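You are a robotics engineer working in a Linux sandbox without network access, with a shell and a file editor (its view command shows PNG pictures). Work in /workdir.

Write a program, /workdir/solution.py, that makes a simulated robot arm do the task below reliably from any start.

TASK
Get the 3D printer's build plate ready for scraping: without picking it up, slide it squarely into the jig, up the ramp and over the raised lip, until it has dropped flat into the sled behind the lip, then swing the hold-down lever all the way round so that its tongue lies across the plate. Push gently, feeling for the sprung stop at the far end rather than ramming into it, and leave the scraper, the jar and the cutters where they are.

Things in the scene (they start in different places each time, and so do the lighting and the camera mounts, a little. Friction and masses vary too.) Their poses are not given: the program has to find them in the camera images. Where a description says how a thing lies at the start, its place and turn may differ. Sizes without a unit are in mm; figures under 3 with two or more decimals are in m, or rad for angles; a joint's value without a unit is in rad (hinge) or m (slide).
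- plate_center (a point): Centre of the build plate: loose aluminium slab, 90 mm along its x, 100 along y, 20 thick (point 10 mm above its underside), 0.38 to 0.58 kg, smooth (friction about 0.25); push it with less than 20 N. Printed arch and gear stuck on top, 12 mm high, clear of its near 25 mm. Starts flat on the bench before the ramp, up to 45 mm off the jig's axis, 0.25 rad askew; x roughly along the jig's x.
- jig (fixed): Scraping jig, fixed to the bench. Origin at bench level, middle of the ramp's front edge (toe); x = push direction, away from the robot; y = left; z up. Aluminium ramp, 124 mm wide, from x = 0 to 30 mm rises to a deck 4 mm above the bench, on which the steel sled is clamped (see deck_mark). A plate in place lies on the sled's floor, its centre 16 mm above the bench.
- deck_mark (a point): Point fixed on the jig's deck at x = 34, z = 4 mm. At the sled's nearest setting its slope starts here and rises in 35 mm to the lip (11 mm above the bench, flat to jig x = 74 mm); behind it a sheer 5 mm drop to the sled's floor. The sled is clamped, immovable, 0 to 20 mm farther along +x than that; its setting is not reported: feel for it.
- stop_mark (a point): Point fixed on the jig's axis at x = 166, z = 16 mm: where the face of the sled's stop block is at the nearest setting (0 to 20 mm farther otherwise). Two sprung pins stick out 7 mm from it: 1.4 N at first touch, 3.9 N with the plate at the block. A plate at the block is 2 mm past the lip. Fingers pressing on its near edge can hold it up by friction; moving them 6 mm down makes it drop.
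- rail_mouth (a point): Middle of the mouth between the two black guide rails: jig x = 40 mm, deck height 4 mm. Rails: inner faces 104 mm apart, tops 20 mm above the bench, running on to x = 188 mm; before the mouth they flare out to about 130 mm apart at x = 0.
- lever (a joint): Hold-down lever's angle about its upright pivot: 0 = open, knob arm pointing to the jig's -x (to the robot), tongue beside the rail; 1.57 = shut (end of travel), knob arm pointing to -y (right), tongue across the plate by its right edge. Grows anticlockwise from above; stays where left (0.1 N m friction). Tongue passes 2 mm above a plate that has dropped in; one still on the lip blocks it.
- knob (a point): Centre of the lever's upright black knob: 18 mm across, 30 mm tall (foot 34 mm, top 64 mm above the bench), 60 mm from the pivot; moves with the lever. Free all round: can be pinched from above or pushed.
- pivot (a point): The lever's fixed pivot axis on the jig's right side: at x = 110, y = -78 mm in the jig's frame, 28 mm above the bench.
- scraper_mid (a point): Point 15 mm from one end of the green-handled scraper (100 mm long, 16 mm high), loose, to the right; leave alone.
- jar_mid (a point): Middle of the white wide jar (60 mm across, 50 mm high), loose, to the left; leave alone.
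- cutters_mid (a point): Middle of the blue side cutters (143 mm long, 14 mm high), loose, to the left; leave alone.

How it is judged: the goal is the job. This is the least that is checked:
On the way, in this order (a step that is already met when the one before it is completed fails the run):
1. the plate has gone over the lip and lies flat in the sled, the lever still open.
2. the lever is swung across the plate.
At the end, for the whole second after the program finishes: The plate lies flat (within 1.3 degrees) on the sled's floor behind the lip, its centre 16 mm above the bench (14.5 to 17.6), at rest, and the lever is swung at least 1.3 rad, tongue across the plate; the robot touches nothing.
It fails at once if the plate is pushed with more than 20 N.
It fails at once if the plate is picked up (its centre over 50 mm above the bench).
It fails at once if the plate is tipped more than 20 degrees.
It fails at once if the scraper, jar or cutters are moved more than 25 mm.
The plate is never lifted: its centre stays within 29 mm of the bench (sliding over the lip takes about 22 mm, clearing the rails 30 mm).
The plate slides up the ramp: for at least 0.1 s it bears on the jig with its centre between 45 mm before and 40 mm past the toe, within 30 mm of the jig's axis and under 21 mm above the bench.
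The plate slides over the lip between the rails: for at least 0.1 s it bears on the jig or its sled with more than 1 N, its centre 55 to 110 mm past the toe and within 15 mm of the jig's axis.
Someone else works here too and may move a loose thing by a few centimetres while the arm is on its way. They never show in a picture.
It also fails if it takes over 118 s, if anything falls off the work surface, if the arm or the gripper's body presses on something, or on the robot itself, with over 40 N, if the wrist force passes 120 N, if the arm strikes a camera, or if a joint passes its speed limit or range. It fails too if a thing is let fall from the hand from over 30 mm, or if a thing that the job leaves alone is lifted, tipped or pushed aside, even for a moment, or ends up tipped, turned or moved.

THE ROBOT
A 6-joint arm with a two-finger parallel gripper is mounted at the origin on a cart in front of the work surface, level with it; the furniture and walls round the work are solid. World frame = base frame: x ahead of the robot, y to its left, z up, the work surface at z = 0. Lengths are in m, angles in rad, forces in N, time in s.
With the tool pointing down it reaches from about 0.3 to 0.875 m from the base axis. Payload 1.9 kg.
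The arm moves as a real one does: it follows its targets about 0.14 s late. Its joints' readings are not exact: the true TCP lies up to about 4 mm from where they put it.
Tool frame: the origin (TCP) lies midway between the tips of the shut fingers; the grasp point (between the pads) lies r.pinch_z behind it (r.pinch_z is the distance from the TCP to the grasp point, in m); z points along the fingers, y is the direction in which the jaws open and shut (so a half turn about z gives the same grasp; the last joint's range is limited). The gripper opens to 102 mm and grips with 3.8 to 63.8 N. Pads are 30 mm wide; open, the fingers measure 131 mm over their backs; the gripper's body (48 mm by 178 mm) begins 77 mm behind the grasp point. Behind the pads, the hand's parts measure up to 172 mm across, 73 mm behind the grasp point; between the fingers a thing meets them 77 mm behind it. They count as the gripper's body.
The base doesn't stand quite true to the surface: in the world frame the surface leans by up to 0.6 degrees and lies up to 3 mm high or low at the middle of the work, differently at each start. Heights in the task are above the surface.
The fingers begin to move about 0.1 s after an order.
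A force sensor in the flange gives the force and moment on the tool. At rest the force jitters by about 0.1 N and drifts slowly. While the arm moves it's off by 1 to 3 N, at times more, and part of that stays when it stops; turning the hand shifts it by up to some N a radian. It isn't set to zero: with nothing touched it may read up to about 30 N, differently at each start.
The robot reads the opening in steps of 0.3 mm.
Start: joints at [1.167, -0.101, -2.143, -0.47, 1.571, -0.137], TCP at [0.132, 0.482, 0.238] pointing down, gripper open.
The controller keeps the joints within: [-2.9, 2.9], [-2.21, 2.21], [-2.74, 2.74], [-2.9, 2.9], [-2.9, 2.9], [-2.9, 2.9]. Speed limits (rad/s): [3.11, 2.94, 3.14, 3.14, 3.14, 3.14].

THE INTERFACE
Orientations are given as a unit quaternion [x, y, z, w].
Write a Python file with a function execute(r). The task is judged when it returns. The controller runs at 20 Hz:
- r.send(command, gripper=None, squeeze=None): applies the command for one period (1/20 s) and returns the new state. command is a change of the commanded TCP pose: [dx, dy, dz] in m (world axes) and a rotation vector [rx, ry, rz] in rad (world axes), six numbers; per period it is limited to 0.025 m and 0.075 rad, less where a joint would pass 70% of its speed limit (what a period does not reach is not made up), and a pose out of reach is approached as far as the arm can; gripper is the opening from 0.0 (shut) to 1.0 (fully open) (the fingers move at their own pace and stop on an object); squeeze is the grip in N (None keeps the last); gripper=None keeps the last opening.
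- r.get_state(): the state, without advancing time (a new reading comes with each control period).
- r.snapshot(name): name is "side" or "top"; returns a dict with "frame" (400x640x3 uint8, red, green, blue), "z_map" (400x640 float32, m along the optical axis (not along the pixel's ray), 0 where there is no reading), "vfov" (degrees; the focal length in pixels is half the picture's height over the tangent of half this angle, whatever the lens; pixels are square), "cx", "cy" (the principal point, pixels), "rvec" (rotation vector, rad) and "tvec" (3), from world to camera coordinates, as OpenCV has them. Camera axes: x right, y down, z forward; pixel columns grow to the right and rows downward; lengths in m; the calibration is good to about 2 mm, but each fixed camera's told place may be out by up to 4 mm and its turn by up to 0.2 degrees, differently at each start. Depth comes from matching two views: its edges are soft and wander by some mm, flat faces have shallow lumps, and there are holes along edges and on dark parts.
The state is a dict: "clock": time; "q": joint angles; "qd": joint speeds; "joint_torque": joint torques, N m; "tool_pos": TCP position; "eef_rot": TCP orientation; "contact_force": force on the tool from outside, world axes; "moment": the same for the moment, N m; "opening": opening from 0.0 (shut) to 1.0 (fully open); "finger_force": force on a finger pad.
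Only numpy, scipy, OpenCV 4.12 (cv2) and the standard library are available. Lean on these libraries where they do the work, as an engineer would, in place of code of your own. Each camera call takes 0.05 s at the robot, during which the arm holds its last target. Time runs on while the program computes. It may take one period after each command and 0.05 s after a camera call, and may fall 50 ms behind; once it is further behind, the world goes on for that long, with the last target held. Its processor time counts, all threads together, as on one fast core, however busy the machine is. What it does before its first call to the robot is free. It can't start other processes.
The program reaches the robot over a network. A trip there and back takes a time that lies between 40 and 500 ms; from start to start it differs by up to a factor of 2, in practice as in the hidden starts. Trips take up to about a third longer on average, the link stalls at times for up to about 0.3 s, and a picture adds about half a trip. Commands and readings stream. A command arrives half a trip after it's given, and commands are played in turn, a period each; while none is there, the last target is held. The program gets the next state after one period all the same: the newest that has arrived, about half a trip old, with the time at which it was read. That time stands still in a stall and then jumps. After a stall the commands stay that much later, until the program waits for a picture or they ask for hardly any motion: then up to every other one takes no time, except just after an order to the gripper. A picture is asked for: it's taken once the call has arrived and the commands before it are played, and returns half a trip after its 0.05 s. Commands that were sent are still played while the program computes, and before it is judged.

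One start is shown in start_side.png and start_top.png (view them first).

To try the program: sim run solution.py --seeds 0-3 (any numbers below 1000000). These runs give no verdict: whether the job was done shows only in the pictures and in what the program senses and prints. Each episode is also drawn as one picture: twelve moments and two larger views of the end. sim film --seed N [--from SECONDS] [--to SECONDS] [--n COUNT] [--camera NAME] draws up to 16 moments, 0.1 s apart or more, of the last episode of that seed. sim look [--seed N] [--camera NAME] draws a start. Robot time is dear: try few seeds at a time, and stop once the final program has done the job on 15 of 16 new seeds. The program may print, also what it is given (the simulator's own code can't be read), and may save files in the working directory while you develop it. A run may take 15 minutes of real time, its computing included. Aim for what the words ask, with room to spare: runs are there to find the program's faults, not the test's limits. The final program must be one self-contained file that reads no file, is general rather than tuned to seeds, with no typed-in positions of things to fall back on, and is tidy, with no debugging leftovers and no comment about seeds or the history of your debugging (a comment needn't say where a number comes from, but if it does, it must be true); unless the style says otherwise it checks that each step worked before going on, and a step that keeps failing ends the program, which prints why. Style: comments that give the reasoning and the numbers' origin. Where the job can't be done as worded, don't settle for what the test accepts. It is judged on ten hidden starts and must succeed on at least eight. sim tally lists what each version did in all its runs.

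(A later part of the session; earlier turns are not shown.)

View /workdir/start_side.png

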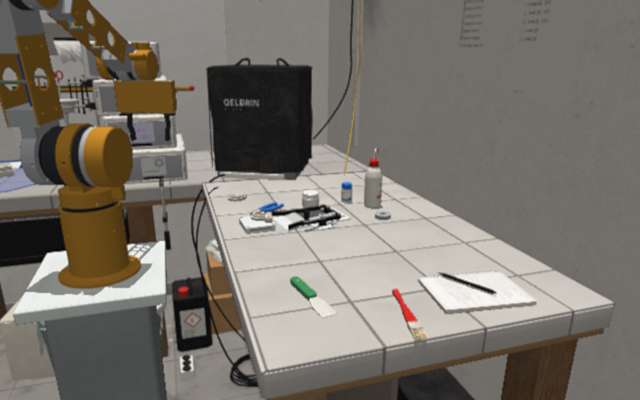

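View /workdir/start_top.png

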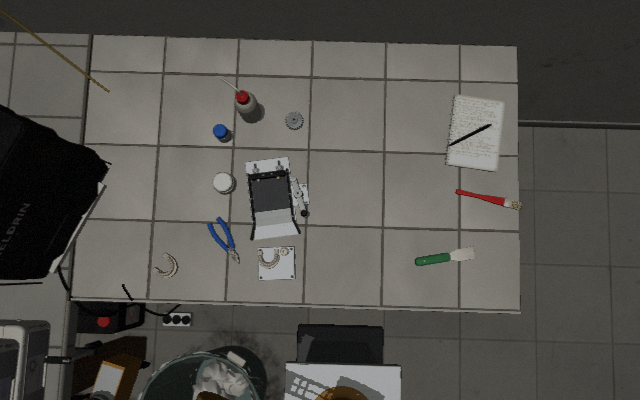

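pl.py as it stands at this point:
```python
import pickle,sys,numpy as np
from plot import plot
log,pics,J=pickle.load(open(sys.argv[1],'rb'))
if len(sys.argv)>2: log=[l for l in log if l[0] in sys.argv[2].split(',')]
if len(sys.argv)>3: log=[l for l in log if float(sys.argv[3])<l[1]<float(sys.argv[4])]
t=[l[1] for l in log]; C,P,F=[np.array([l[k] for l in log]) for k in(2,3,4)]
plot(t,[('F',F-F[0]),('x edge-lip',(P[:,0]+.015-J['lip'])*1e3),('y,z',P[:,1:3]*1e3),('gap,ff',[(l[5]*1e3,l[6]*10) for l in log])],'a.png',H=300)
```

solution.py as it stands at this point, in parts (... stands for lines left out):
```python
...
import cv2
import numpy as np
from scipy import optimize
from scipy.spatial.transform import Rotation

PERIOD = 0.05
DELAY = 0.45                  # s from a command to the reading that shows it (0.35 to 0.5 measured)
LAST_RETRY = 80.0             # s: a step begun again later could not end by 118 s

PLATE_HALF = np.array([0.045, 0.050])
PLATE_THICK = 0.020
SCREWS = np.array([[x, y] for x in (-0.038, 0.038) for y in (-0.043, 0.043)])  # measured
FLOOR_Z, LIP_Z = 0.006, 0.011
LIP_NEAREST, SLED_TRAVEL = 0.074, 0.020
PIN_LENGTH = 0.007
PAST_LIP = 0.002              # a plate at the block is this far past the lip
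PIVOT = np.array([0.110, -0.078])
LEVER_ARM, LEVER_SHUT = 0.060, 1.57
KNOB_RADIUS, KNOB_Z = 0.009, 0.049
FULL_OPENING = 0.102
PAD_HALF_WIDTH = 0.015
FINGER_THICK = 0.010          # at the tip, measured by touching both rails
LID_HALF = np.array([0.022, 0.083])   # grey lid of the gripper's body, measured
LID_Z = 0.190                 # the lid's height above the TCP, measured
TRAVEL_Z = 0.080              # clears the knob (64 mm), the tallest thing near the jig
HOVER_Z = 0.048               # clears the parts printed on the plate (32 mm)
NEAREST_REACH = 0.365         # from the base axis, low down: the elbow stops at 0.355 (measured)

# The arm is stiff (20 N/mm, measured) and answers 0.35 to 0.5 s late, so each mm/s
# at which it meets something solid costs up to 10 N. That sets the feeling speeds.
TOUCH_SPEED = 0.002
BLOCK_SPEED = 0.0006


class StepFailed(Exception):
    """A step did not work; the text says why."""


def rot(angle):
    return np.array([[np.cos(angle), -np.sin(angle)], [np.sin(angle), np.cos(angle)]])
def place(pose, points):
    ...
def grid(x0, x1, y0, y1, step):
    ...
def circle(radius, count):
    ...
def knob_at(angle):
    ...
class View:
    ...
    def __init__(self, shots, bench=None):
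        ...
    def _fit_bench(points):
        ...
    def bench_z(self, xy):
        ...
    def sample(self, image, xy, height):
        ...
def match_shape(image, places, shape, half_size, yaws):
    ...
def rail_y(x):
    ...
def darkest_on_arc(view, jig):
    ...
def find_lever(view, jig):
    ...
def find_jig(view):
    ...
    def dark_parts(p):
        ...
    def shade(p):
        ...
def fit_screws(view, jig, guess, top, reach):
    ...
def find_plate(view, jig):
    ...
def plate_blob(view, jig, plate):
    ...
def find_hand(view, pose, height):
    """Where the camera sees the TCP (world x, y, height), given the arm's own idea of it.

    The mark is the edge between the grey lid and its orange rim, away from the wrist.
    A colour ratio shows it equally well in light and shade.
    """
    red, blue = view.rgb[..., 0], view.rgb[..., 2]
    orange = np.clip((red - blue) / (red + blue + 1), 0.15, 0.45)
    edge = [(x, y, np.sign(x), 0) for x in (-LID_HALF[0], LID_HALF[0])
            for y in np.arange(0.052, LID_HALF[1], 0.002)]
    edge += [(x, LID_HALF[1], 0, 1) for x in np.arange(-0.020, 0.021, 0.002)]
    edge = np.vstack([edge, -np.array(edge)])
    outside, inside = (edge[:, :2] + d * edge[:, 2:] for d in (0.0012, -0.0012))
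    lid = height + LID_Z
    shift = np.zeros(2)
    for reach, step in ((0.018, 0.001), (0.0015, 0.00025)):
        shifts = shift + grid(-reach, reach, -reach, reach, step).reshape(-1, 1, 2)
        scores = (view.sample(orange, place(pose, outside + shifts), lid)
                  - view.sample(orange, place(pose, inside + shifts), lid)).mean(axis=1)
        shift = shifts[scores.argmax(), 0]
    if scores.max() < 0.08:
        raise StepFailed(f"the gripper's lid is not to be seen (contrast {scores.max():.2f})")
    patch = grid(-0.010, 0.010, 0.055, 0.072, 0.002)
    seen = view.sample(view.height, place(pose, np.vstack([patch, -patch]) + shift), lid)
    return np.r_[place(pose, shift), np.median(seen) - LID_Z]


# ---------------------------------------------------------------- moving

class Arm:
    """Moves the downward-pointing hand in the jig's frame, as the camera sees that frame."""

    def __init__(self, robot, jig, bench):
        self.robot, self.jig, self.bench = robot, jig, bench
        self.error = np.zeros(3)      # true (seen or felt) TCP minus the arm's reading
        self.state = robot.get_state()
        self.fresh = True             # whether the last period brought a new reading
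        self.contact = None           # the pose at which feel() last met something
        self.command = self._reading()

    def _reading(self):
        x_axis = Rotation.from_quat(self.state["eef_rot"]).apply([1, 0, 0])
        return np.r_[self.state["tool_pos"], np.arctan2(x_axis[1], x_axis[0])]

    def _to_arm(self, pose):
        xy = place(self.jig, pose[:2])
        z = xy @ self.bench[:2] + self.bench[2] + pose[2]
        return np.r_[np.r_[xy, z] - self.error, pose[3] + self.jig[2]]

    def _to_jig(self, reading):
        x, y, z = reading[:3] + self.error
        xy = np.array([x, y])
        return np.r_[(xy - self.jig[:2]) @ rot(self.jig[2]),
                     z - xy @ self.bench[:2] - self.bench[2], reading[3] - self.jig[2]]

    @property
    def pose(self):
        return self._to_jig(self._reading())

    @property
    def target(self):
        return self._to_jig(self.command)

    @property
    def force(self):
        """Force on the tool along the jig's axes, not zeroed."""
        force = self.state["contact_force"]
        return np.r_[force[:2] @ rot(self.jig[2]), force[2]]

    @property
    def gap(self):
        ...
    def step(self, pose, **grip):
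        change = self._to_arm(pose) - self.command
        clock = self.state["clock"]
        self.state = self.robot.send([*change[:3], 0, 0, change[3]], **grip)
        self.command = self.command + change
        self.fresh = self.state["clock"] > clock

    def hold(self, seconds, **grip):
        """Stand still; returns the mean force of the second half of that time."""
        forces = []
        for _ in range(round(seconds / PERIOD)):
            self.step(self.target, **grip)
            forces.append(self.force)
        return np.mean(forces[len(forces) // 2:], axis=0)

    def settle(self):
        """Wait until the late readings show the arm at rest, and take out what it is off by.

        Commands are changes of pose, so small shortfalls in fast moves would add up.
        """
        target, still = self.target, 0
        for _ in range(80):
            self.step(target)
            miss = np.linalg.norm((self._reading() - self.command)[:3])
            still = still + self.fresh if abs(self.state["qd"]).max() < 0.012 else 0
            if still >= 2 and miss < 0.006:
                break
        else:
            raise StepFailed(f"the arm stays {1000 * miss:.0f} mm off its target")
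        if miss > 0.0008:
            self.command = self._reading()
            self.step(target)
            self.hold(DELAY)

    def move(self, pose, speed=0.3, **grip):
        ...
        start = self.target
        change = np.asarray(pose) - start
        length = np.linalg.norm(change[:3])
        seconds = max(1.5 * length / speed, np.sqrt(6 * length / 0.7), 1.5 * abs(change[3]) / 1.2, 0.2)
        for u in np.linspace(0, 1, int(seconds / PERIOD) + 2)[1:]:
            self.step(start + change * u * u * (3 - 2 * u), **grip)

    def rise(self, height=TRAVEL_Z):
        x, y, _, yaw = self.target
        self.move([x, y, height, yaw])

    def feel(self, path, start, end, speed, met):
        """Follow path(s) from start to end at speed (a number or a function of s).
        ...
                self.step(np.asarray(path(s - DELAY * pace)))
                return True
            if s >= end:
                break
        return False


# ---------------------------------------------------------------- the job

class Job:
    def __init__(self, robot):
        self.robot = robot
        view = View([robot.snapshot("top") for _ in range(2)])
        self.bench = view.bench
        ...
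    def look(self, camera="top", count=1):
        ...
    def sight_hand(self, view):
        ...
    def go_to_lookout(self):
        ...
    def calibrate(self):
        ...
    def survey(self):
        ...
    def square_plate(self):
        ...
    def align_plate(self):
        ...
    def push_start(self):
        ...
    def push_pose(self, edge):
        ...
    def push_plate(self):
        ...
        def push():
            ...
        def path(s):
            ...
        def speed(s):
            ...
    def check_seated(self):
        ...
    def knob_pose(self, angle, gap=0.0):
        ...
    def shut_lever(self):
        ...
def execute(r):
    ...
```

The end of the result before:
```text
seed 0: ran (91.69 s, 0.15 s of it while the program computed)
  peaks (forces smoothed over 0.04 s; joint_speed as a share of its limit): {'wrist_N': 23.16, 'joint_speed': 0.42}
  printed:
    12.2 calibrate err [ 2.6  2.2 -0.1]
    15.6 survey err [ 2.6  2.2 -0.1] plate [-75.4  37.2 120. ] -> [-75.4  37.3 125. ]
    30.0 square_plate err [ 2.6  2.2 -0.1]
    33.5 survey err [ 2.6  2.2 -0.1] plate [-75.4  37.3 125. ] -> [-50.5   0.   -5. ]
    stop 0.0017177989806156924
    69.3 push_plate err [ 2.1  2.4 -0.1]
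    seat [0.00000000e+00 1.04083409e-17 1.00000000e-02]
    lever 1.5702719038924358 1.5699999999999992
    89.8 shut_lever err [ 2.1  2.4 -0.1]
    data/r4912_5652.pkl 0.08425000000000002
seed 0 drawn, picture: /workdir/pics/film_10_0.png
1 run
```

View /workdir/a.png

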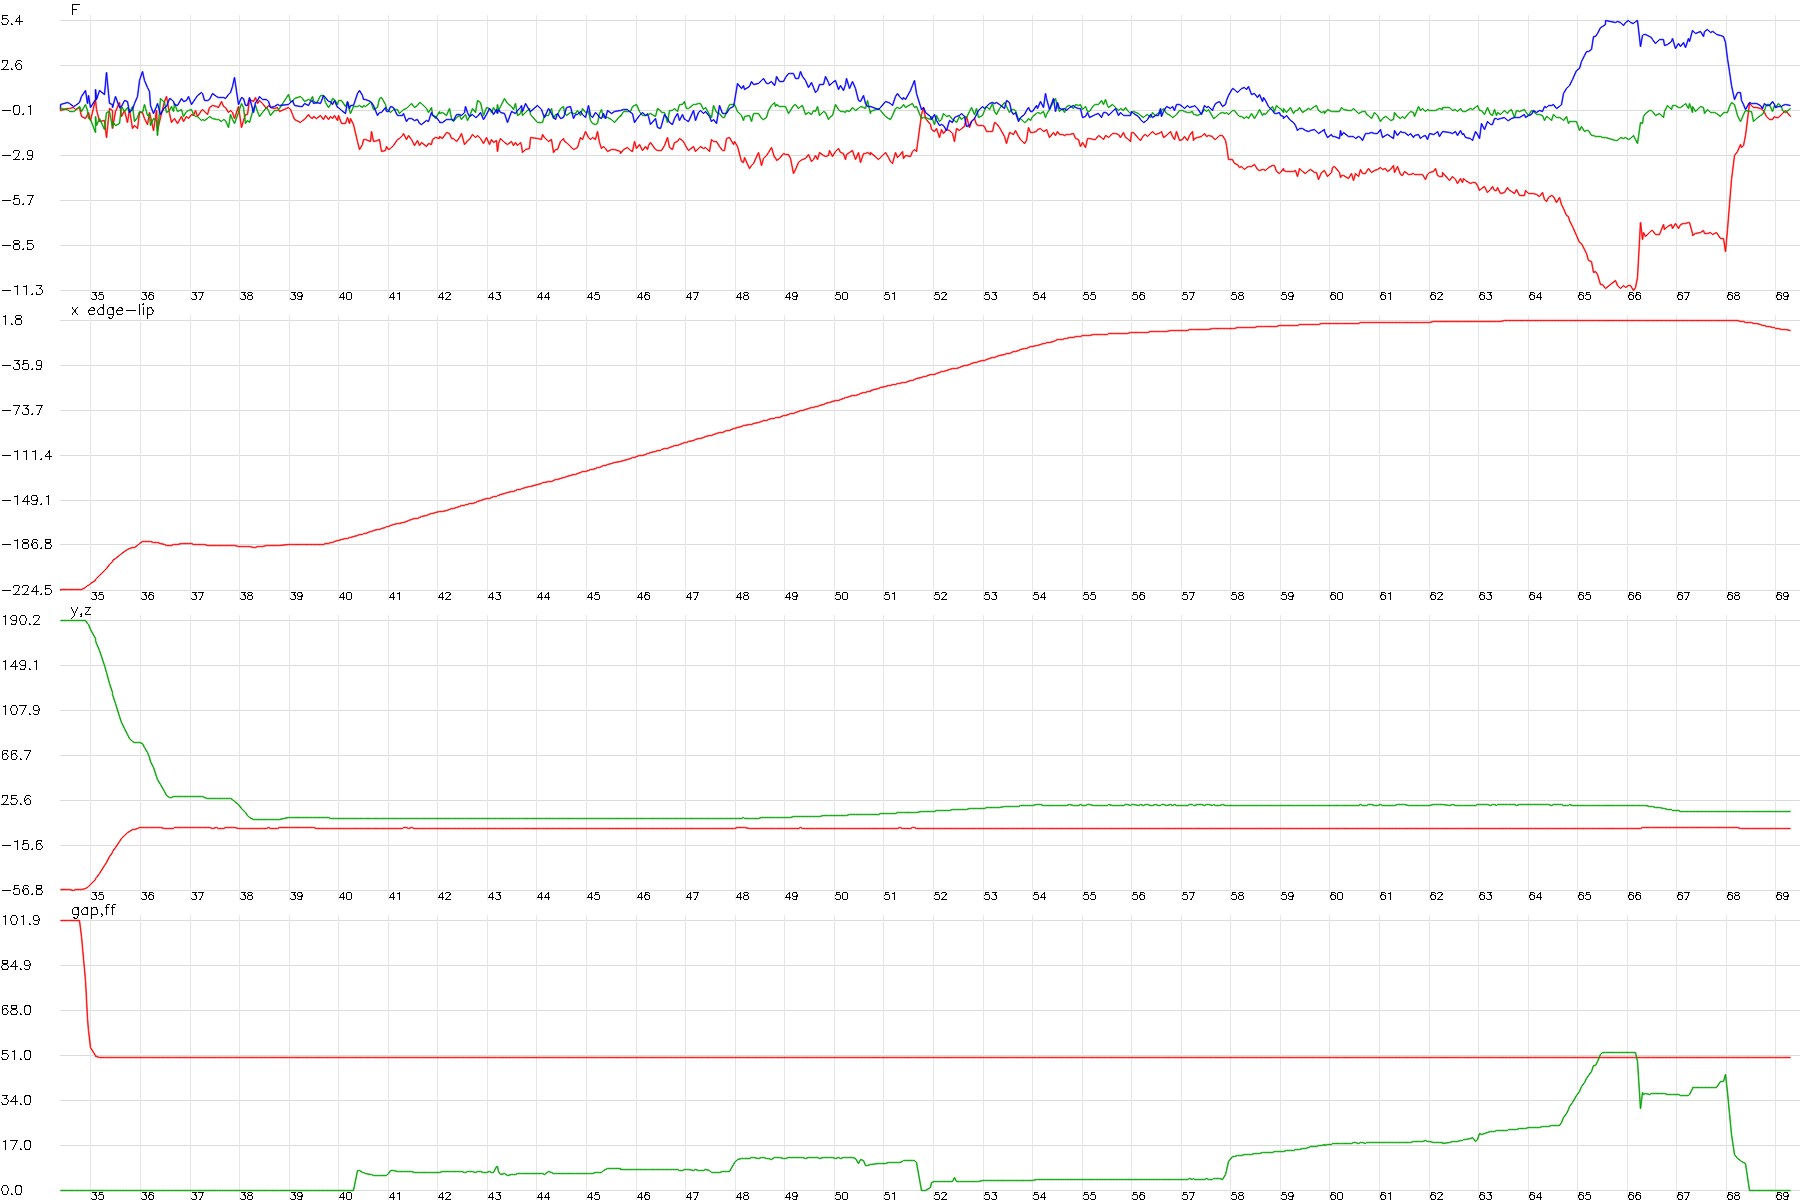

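```bash
cd /workdir; python3 pl.py data/r4912_5652.pkl shut_lever; cp a.png b.png; python3 pl.py data/r4912_5652.pkl square_plate,calibrate
```

View /workdir/pics/film_10_0.png

View /workdir/b.png

View /workdir/a.png

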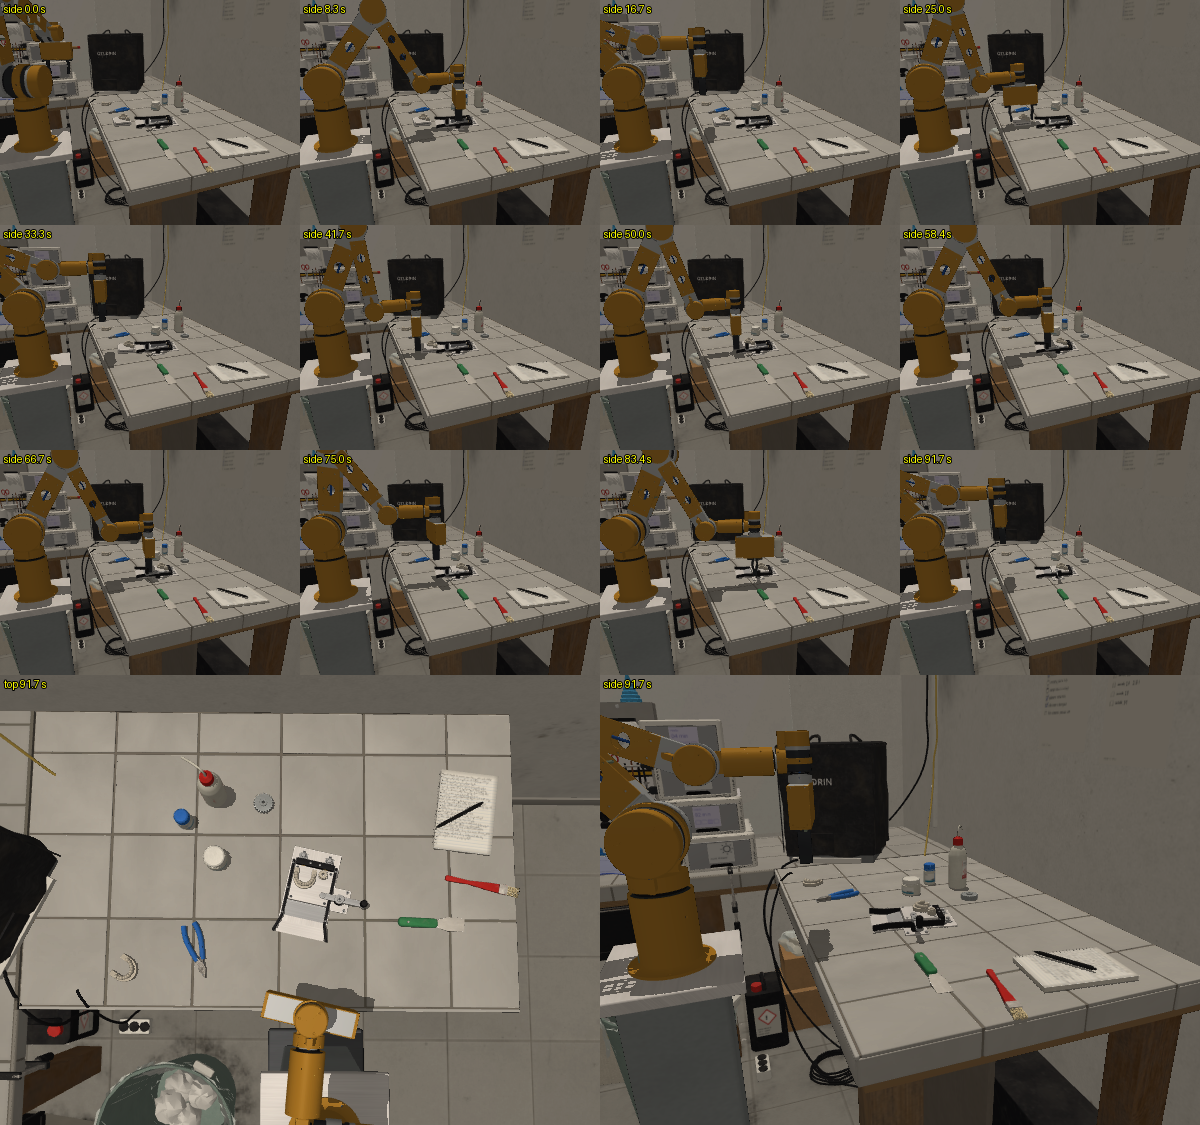

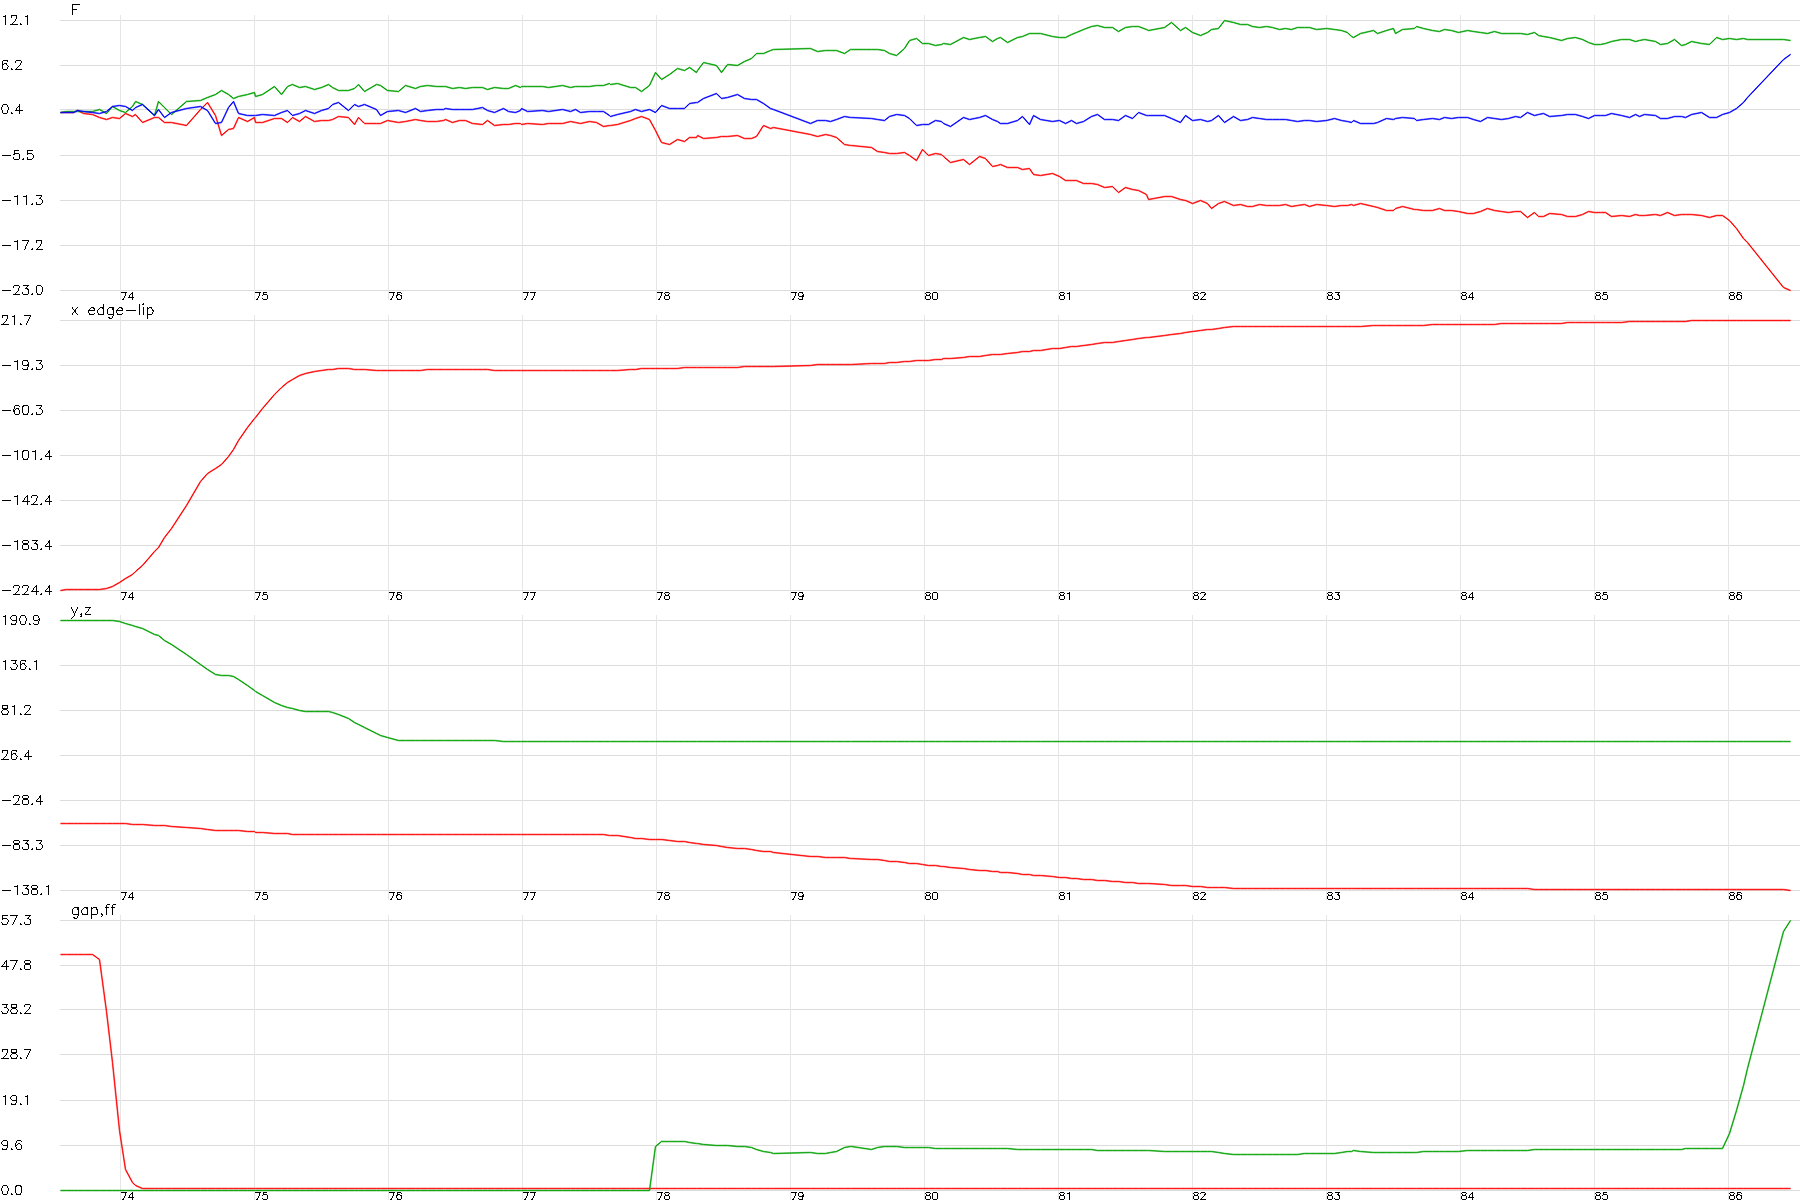

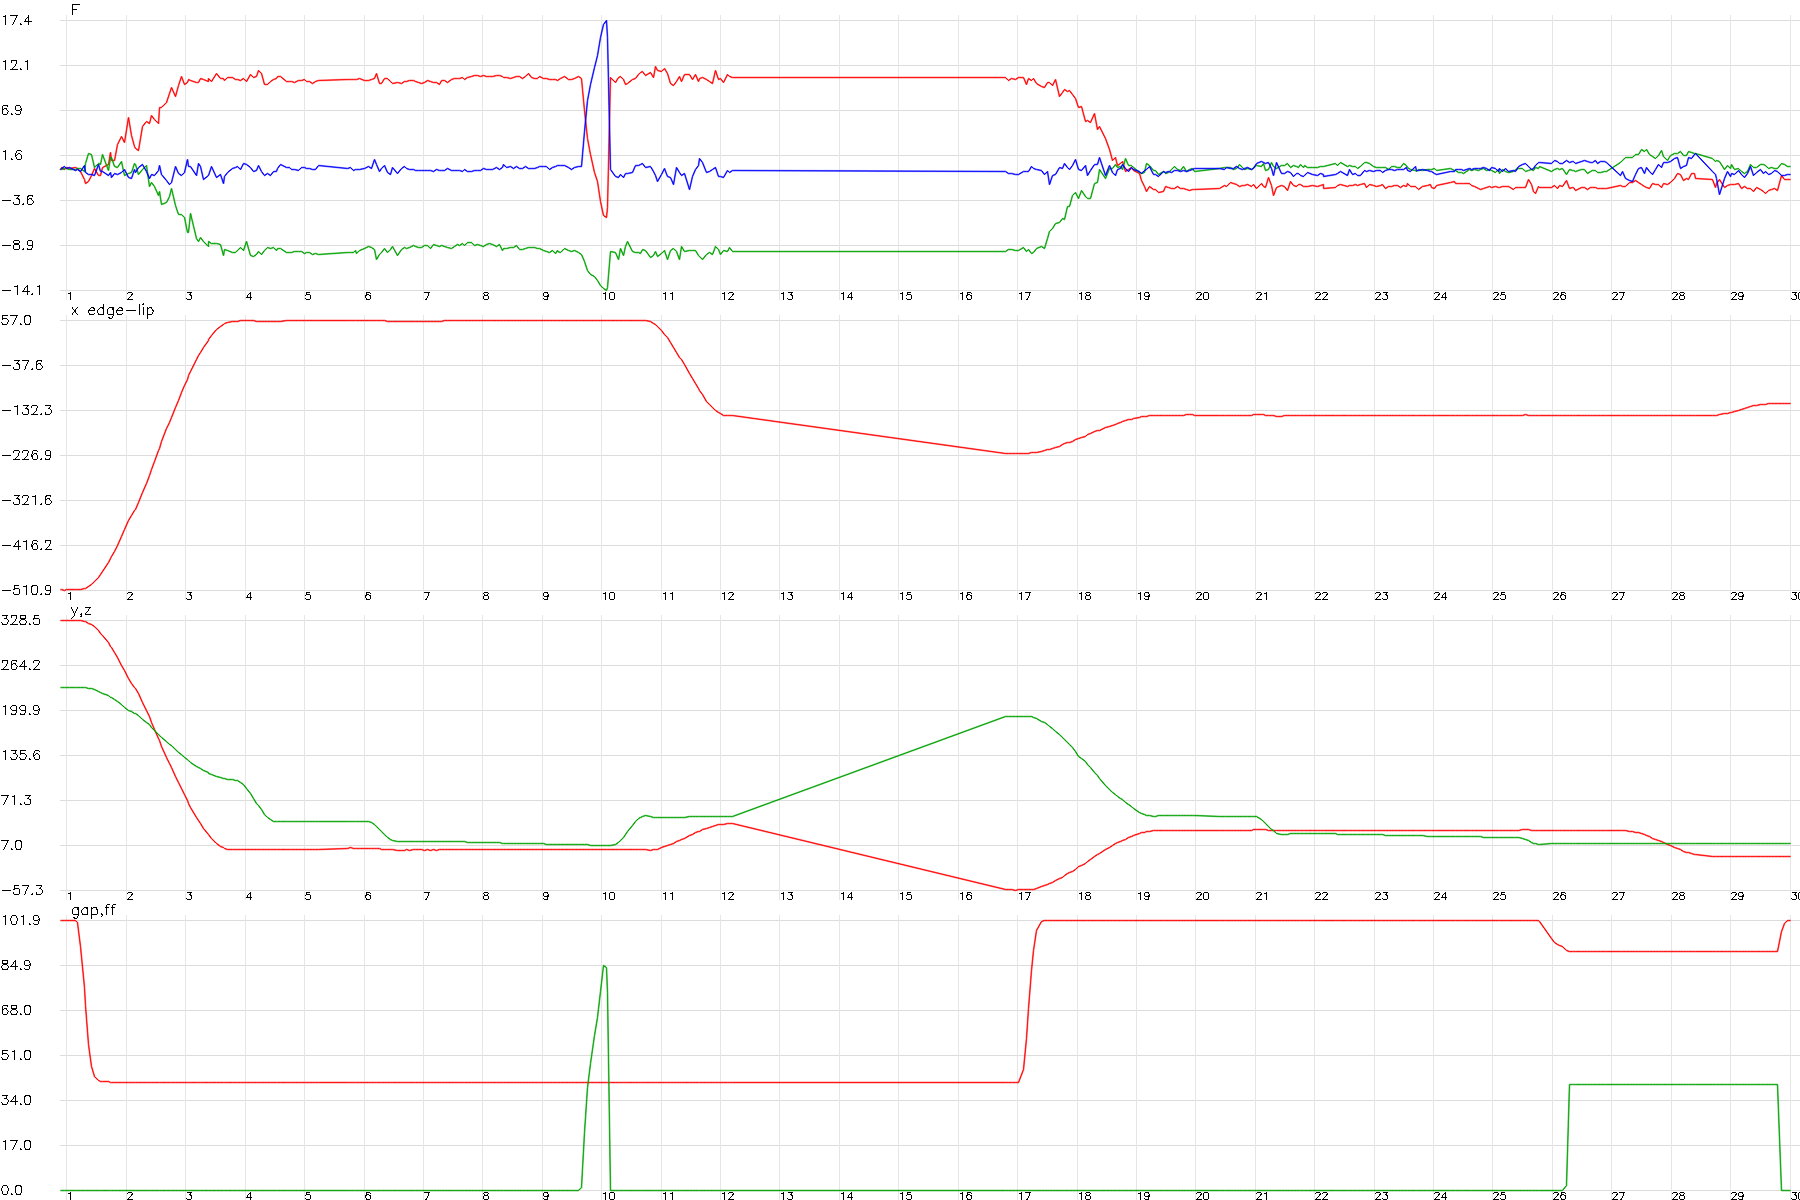

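```bash
cd /workdir; python3 - <<'E'
s=open('solution.py').read()
def rep(a,b):
    global s
    assert s.count(a)==1,a
    s=s.replace(a,b)
rep('''    @property
    def force(self):
        """Force on the tool along the jig's axes, not zeroed."""
        force = self.state["contact_force"]
        return np.r_[force[:2] @ rot(self.jig[2]), force[2]]
''','''    @property
    def touch(self):
        """Force with which the fingers bear on something, on any of their faces.

        The reading is the mean of the two fingers. Unlike the wrist's it needs no zero,
        and it does not shift as the hand turns.
        """
        return 2 * self.state["finger_force"]
''')
a=s.index('    def hold('); b=s.index('    def settle')
s=s[:a]+'''    def hold(self, seconds, **grip):
        for _ in range(round(seconds / PERIOD)):
            self.step(self.target, **grip)

'''+s[b:]
rep("def rise(self, height=TRAVEL_Z):","def to_height(self, height, speed=0.3):")
rep("self.move([x, y, height, yaw])","self.move([x, y, height, yaw], speed)")
a=s.index('    def feel'); b=s.index('# ---------------------------------------------------------------- the job')
s=s[:a]+'''    def feel(self, path, start, end, speed, force):
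        """Follow path(s) from start to end at speed(s) until the fingers bear with a force.

        Returns the pose at which they did, having taken back the commands that were still on
        their way, or None. It pauses while the link stalls, so that it never runs on blind.
        """
        s = start
        while s < end:
            if self.fresh:
                s = min(end, s + PERIOD * speed(s))
            self.step(np.asarray(path(s)))
            if self.touch > force:
                contact = self.pose
                self.step(np.asarray(path(s - DELAY * speed(s))))
                return contact
        return None

    def feel_down(self, top, bottom):
        """Go down to the height top, then slowly to bottom; the pose of any touch, or None."""
        x, y, _, yaw = self.target
        self.to_height(top, speed=0.08)
        self.settle()
        return self.feel(lambda s: [x, y, -s, yaw], -top, -bottom, lambda s: TOUCH_SPEED, 0.5)


# ---------------------------------------------------------------- the job

def attempt(step, tries, arm):
    """Run a step, which checks its own result, again if it fails while there is time."""
    for left in range(tries - 1, -1, -1):
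        try:
            return step()
        except StepFailed as failure:
            if left == 0 or arm.state["clock"] > LAST_RETRY:
                raise
            print(f"Trying again: {failure}.")


class Job:
    """The steps of the task, and what has been found out so far."""

    def __init__(self, robot):
        self.robot = robot
        view = View([robot.snapshot("top") for _ in range(2)])
        self.bench = view.bench
        self.jig, self.lip = find_jig(view)
        self.plate = find_plate(view, self.jig)
        self.lever = find_lever(view, self.jig)
        self.arm = Arm(robot, self.jig, self.bench)
        self.sled_error = None        # the arm's error over the sled

    def look(self, camera="top", count=1):
        return View([self.robot.snapshot(camera) for _ in range(count)], self.bench)

    def overview(self):
        """Look with the hand drawn back towards the base, where it hides neither plate nor jig.

        The hand goes up as well, because only higher up does the elbow fold far enough.
        """
        toe = self.jig[:2]
        x, y = (0.33 * toe / np.linalg.norm(toe) - toe) @ rot(self.jig[2])
        self.arm.to_height(max(TRAVEL_Z, self.arm.target[2]))
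        self.arm.move([x, y, 0.19, 0])
        self.arm.settle()
        return self.look(count=2)

    def sight_hand(self):
        """Correct the arm's x and y by the camera; returns by how much depth puts it higher."""
        self.arm.settle()
        view = self.look()
        x, y, height, yaw = self.arm.pose
        told = place(self.jig, [x, y])
        seen = find_hand(view, np.r_[told, yaw + self.jig[2]], height)
        self.arm.error[:2] += seen[:2] - told
        return seen[2] - height

    def calibrate(self):
        """Camera and arm disagree by up to about 10 mm, and the job leaves only 5 or 6."""
        arm = self.arm
        arm.move([self.lip + 0.040, 0, TRAVEL_Z + 0.020, 0], speed=0.4, gripper=0.4)
        arm.to_height(0.040)
        arm.error[2] += self.sight_hand()
        # Depth gives the height to about 3 mm; the sled's floor gives it exactly.
        arm.move([self.lip + 0.040, 0, 0.030, 0])
        contact = arm.feel_down(FLOOR_Z + 0.006, FLOOR_Z - 0.008)
        if contact is None:
            raise StepFailed("the fingers did not find the sled's floor")
        arm.error[2] += FLOOR_Z - contact[2]
        self.sled_error = arm.error.copy()
        # The error differs by a millimetre or two from place to place: sight it at the plate too.
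        arm.to_height(HOVER_Z)
        arm.move([*self.plate[:2], HOVER_Z, 0])
        self.sight_hand()

    def come_over_plate(self, pose, opening):
        """Go to a pose from which the hand hides the plate; the side camera keeps watch on it."""
        before = plate_blob(self.look("side"), self.jig, self.plate)
        self.arm.move(pose, gripper=opening, squeeze=20)
        self.arm.settle()
        # The blob jitters by up to 6 mm between pictures (measured).
        if np.linalg.norm(plate_blob(self.look("side"), self.jig, self.plate) - before) > 0.012:
            raise StepFailed("the plate was moved while the hand came")

    def square_plate(self):
        """Bring the plate onto the jig's axis, square to it and just short of the toe.

        There is too little run-up to steer it by pushing, and the cutters or the scraper may
        lie close beside it. So the jaws go down before and behind it (102 mm over 90) and
        slide it along the bench.
        """
        arm, plate = self.arm, self.plate
        # Take hold off-centre if the front finger would otherwise come near a rail's tip.
        front_y = place(plate, [(FULL_OPENING + FINGER_THICK) / 2, 0])[1]
        aside = np.clip(np.clip(front_y, -0.035, 0.035) - front_y, -0.030, 0.030)
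        x, y = place(plate, [0, aside])
        yaw = plate[2] + np.pi / 2
        self.come_over_plate([x, y, HOVER_Z, yaw], 1.0)
        if arm.feel_down(PLATE_THICK + 0.003, PLATE_THICK - 0.002) is not None:
            raise StepFailed("a finger came down on the plate")
        arm.to_height(TIP_Z, speed=0.03)

        # Nearly the lightest grip there is: sliding the plate takes only about 1.5 N.
        for opening in np.linspace(1, 0.82, 12):
            arm.step(arm.target, gripper=opening, squeeze=4)
        arm.hold(DELAY + 0.25)
        gap = arm.gap
        held = abs(gap - 2 * PLATE_HALF[0]) < 0.004
        if held:
            # First draw back until every corner is 12 mm short of the rails' tips. The hand
            # sinks a little all the way, so that the plate's weight stays on the bench.
            back = max(0, plate[0] + PLATE_HALF @ abs(rot(plate[2])[0]) + 0.012)
            arm.move([x - back, y, TIP_Z - 0.0002, yaw], speed=0.03)
            arm.move([plate[0] - back, aside, TIP_Z - 0.0005, np.pi / 2], speed=0.04)
            arm.move([-PLATE_HALF[0] - 0.005, aside, TIP_Z - 0.0008, np.pi / 2], speed=0.04)
            arm.hold(0.3)
        arm.hold(0.5, gripper=1.0)
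        if not held:
            raise StepFailed(f"the jaws closed to {1000 * gap:.0f} mm, not on the plate")

    def push_start(self):
        """Where the pads' front edges go down: 7 mm behind the plate."""
        return self.plate[0] - PLATE_HALF[0] - 0.007

    def push_pose(self, edge):
        """Hand pose that has the pads' front edges at x = edge.

        The tips rise with the plate's near face (0 to 20 mm up on the bench, 11 to 31 on the
        lip) and end high enough to go 6 mm down and still clear the lip.
        """
        height = np.interp(edge, [0, 0.030, self.lip - 0.020], [TIP_Z, TIP_Z + 0.004, LIP_Z + 0.010])
        return np.array([edge - PAD_HALF_WIDTH, 0, height, 0])

    def plate_is_ready(self):
        """Look afresh: is the plate in line with the jig, with room for the arm behind it?"""
        self.plate = find_plate(self.overview(), self.jig)
        reach = np.linalg.norm(place(self.jig, self.push_pose(self.push_start())[:2]))
        # The rails leave 2 mm either side; their flare takes up the little that is allowed here.
        return abs(self.plate[1]) < 0.003 and abs(self.plate[2]) < 0.03 and reach > NEAREST_REACH

    def line_up(self):
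        """End with the plate in line and the hand above the place from which it will push."""
        if not self.plate_is_ready():
            self.square_plate()
            if not self.plate_is_ready():
                raise StepFailed("the plate is not in line with the jig")
        self.come_over_plate([*self.push_pose(self.push_start())[:2], TRAVEL_Z, 0], PUSH_OPENING)

    def push_to_stop(self):
        """Push with two spread fingers, which keep the plate square, as far as the block."""
        arm = self.arm
        start = self.push_start()
        pins = self.lip + PAST_LIP - PIN_LENGTH       # where the camera expects them to be met
        slow = max(start, pins - 0.004)
        arm.move([*self.push_pose(start)[:2], TRAVEL_Z, 0], gripper=PUSH_OPENING)
        arm.move(self.push_pose(start), speed=0.08)
        arm.settle()

        # Up the ramp and over the lip, changing over to the error sighted above the sled.
        start_error = arm.error.copy()

        def path(edge):
            share = np.clip((edge - start) / (pins - start), 0, 1)
            arm.error = start_error + share * (self.sled_error - start_error)
            return self.push_pose(edge)

        if arm.feel(path, start, slow, lambda s: np.interp(s, [slow - 0.008, slow], [0.014, TOUCH_SPEED]),
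                    BLOCK_FORCE) is not None:
            raise StepFailed("the plate stuck on its way in")

        # The pins add 1.4 N to the friction at first touch.
        contact = arm.feel(path, slow, pins + 0.004, lambda s: TOUCH_SPEED, arm.touch + 0.9)
        if contact is None:
            raise StepFailed("the sprung pins were not felt")
        pins = min(contact[0] + PAD_HALF_WIDTH, pins + 0.001)

        # Press them in, and creep the last 1.5 mm, since the block behind them is solid.
        contact = arm.feel(self.push_pose, arm.target[0] + PAD_HALF_WIDTH, pins + PIN_LENGTH + 0.004,
                           lambda s: TOUCH_SPEED if s < pins + PIN_LENGTH - 0.0015 else BLOCK_SPEED,
                           BLOCK_FORCE)
        if contact is None:
            raise StepFailed("the block was not felt behind the pins")

    def seat_plate(self):
        """Push the plate in, let it drop behind the lip, and see that it has."""
        arm = self.arm
        try:
            self.push_to_stop()
            arm.to_height(arm.target[2] - 0.006, speed=0.010)
            arm.hold(0.3)
        finally:
            arm.move(arm.target - [0.008, 0, 0, 0], speed=0.012)
        self.check_seated(self.overview())

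    def check_seated(self, view):
        """A plate that has dropped rests against the lip; any other the pins push 5 mm back."""
        seat = np.array([self.lip + PLATE_HALF[0], 0, 0])
        self.plate = fit_screws(view, self.jig, seat, FLOOR_Z + PLATE_THICK, 0.012)
        self.lever = find_lever(view, self.jig)
        if self.plate[0] < seat[0] - 0.0025:
            raise StepFailed("the plate has not dropped behind the lip")

    @staticmethod
    def knob_pose(angle, gap=0.0):
        """Hand pose with the back of the shut fingers flat against the knob's trailing side.

        The tips are 9 mm above the knob's foot. The knob can slide on the 30 mm wide finger,
        so a small error in the pivot's place puts no strain on the lever.
        """
        behind = (KNOB_RADIUS + FINGER_THICK + gap) * np.array([-np.sin(angle), np.cos(angle)])
        return np.r_[knob_at(angle) + behind, 0.043, angle]

    def shut_lever(self):
        """Push the knob round until the end of its travel is felt, and see that it is there."""
        arm = self.arm
        start = self.knob_pose(self.lever, 0.007)
        arm.move([*start[:2], TRAVEL_Z, start[3]], gripper=0.0)
        arm.move(start, speed=0.08)
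        arm.settle()
        arm.move(self.knob_pose(self.lever), speed=0.015)
        # The lever's friction takes 1.7 N at the knob. Slow down 5 mm before its end.
        speeds = [0.020 / LEVER_ARM, TOUCH_SPEED / LEVER_ARM]
        arm.feel(self.knob_pose, self.lever, LEVER_SHUT + 0.1,
                 lambda s: np.interp(s, [LEVER_SHUT - 0.18, LEVER_SHUT - 0.08], speeds), 6.0)
        arm.move(self.knob_pose(arm.target[3], 0.008))
        self.check_seated(self.overview())
        if self.lever < LEVER_SHUT - 0.08:
            raise StepFailed(f"the lever stopped at {self.lever:.2f} rad")


def execute(r):
    try:
        job = Job(r)
        job.calibrate()
        attempt(job.line_up, 3, job.arm)
        attempt(job.seat_plate, 2, job.arm)
        attempt(job.shut_lever, 2, job.arm)
    except StepFailed as failure:
        print(f"Stopped: {failure}.")
    else:
        print(f"Done: the plate is in the sled and the lever is at {job.lever:.2f} rad.")
'''
rep("        self.contact = None           # the pose at which feel() last met something\n","")
rep("BLOCK_SPEED = 0.0006\n","BLOCK_SPEED = 0.0006\nBLOCK_FORCE = 7.5             # N: more than the pins (3.9) and friction (up to 2) together\n")
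rep("NEAREST_REACH =","TIP_Z = 0.009                 # fingertips beside the plate on the bench\nPUSH_OPENING = 0.5            # leaves 12 mm between the fingers' backs and the rails\nNEAREST_REACH =")
rep("LAST_RETRY = 80.0             # s: a step begun again later could not end by 118 s","LAST_RETRY = 98.0             # s: no step begun again later could end by 118 s")
# a push that stuck half-way is not repeated blind
rep('''        try:
            self.push_to_stop()
            arm.to_height(arm.target[2] - 0.006, speed=0.010)
            arm.hold(0.3)
        finally:
            arm.move(arm.target - [0.008, 0, 0, 0], speed=0.012)
        self.check_seated(self.overview())
''','''        try:
            self.push_to_stop()
            arm.to_height(arm.target[2] - 0.006, speed=0.010)
            arm.hold(0.3)
        finally:
            # Should the push have failed, another must begin behind where this one ended.
            self.plate = np.array([arm.target[0] + PAD_HALF_WIDTH + PLATE_HALF[0] - PIN_LENGTH, 0, 0])
            arm.move(arm.target - [0.008, 0, 0, 0], speed=0.012)
        self.check_seated(self.overview())
''')
open('solution.py','w').write(s)

w=open('wrap.txt').read()
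w=w.replace("self.force,","np.r_[self.state['contact_force'][:2]@rot(self.jig[2]),self.state['contact_force'][2]],")
a=w.index('def _w'); b=w.index('class _R')
w=w[:a]+'''def _w(n):
    f=getattr(Job,n)
    def g(self,*a,**k):
        _J.update(jig=self.jig,lip=self.lip,bench=self.bench); p=self.plate; i=len(_log)
        o=f(self,*a,**k); L=_log[i:]
        x={'calibrate':lambda:((self.sled_error*1e3).round(1),(self.arm.error*1e3).round(1)),'plate_is_ready':lambda:((p*1e3).round(1),'->',(self.plate*1e3).round(1)),
           'check_seated':lambda:(((self.plate-[self.lip+.045,0,0])*1e3).round(1),)}.get(n,lambda:())()
        print('%.1f'%self.arm.state['clock'],n,*x,'peak %.1f'%max([2*l[6] for l in L]+[0])); return o
    setattr(Job,n,g)
for _n in('calibrate','plate_is_ready','square_plate','push_to_stop','check_seated','shut_lever'): _w(_n)
_feel=Arm.feel
def _f(self,*a):
    c=_feel(self,*a)
    if c is not None: print('   felt: edge-lip %.1f z %.1f yaw %.3f thr %.1f'%((c[0]+.015-_J['lip'])*1e3,c[2]*1e3,c[3],a[-1]))
    return c
Arm.feel=_f
'''+w[b:]
open('wrap.txt','w').write(w)
E
cat solution.py wrap.txt > dev.py; sim run dev.py --seeds 1-4
```

```text
seed 1: ran (80.29 s, 0.12 s of it while the program computed)
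  peaks (forces smoothed over 0.04 s; joint_speed as a share of its limit): {'wrist_N': 16.25, 'joint_speed': 0.39}
  printed:
       felt: edge-lip 55.1 z 5.8 yaw 0.000 thr 0.5
    12.3 calibrate [-2.8  7.4 -0.8] [-2.1  6.7 -0.8] peak 11.5
    15.0 plate_is_ready [-80.4  -7.1 -50. ] -> [-80.5  -7.5 -50. ] peak 0.0
    26.6 square_plate peak 8.0
    30.0 plate_is_ready [-80.5  -7.5 -50. ] -> [-50.5   0.  -15. ] peak 0.0
       felt: edge-lip -4.6 z 21.3 yaw -0.000 thr 1.8
       felt: edge-lip 2.1 z 20.6 yaw -0.000 thr 7.5
    57.8 push_to_stop peak 7.8
    63.1 check_seated [ 0.   0.5 -5. ] peak 0.0
       felt: edge-lip 20.9 z 43.3 yaw 1.566 thr 6.0
    78.3 check_seated [ 0.   0.5 -5. ] peak 0.0
    78.3 shut_lever peak 11.3
    Done: the plate is in the sled and the lever is at 1.56 rad.
    data/r5582_4946.pkl 0.08475000000000002
seed 2: ran (87.08 s, 0.17 s of it while the program computed)
  peaks (forces smoothed over 0.04 s; joint_speed as a share of its limit): {'wrist_N': 21.99, 'joint_speed': 0.41}
  printed:
       felt: edge-lip 55.1 z 4.2 yaw 0.000 thr 0.5
    14.5 calibrate [2.7 3.6 3.1] [2.4 3.1 3.1] peak 15.7
    17.6 plate_is_ready [ -77.2   21.9 -210. ] -> [ -77.    21.8 -210. ] peak 0.0
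    30.5 square_plate peak 8.0
    34.1 plate_is_ready [ -77.    21.8 -210. ] -> [-50.   0.   0.] peak 0.0
       felt: edge-lip -4.5 z 20.9 yaw -0.000 thr 1.8
       felt: edge-lip 2.4 z 21.0 yaw 0.000 thr 7.5
    62.2 push_to_stop peak 7.9
    68.2 check_seated [ 0.5 -0.5 -5. ] peak 0.0
       felt: edge-lip 27.2 z 42.8 yaw 1.574 thr 6.0
    84.6 check_seated [ 0.5 -0.5 -5. ] peak 0.0
    84.6 shut_lever peak 15.9
    Done: the plate is in the sled and the lever is at 1.57 rad.
    data/r5568_5624.pkl 0.07875000000000001
seed 3: ran (84.83 s, 0.13 s of it while the program computed)
  peaks (forces smoothed over 0.04 s; joint_speed as a share of its limit): {'wrist_N': 17.81, 'joint_speed': 0.4}
  printed:
       felt: edge-lip 55.1 z 7.5 yaw -0.000 thr 0.5
    12.0 calibrate [-0.2 -0.3  0.3] [-0.5 -1.5  0.3] peak 11.2
    14.9 plate_is_ready [ -84.1   -6.7 -165. ] -> [ -84.1   -6.7 -165. ] peak 0.0
    27.1 square_plate peak 8.0
    30.5 plate_is_ready [ -84.1   -6.7 -165. ] -> [-50.5   0.5   0. ] peak 0.0
       felt: edge-lip -4.2 z 20.3 yaw 0.000 thr 1.5
       felt: edge-lip 2.6 z 19.8 yaw 0.000 thr 7.5
    60.1 push_to_stop peak 8.5
    66.0 check_seated [ 0.   0.5 10. ] peak 0.0
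       felt: edge-lip 18.4 z 42.8 yaw 1.578 thr 6.0
    82.6 check_seated [ 0.   0.5 10. ] peak 0.0
    82.6 shut_lever peak 14.2
    Done: the plate is in the sled and the lever is at 1.58 rad.
    data/r5468_5700.pkl 0.08775000000000002
seed 4: ran (84.71 s, 0.12 s of it while the program computed)
  peaks (forces smoothed over 0.04 s; joint_speed as a share of its limit): {'wrist_N': 19.58, 'joint_speed': 0.42}
  printed:
       felt: edge-lip 55.1 z 7.2 yaw -0.000 thr 0.5
    12.2 calibrate [-4.6  3.7 -4.1] [-4.   3.1 -4.1] peak 13.9
    15.6 plate_is_ready [ -77.4  -11.3 -155. ] -> [ -77.9  -11.2 -155. ] peak 0.0
    28.0 square_plate peak 8.0
    31.4 plate_is_ready [ -77.9  -11.2 -155. ] -> [-51.   0. -15.] peak 0.0
       felt: edge-lip -4.1 z 21.0 yaw 0.001 thr 1.6
       felt: edge-lip 2.7 z 21.0 yaw 0.001 thr 7.5
    59.8 push_to_stop peak 7.8
    65.5 check_seated [ 0.5 -0.5 -5. ] peak 0.0
       felt: edge-lip 16.6 z 42.7 yaw 1.591 thr 6.0
    82.5 check_seated [ 0.5 -0.5 -5. ] peak 0.0
    82.5 shut_lever peak 16.0
    Done: the plate is in the sled and the lever is at 1.57 rad.
    data/r5176_5476.pkl 0.09025000000000002
seed 1 drawn, picture: /workdir/pics/film_14_1.png
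seed 2 drawn, picture: /workdir/pics/film_14_2.png
seed 3 drawn, picture: /workdir/pics/film_14_3.png
seed 4 drawn, picture: /workdir/pics/film_14_4.png
4 run
```

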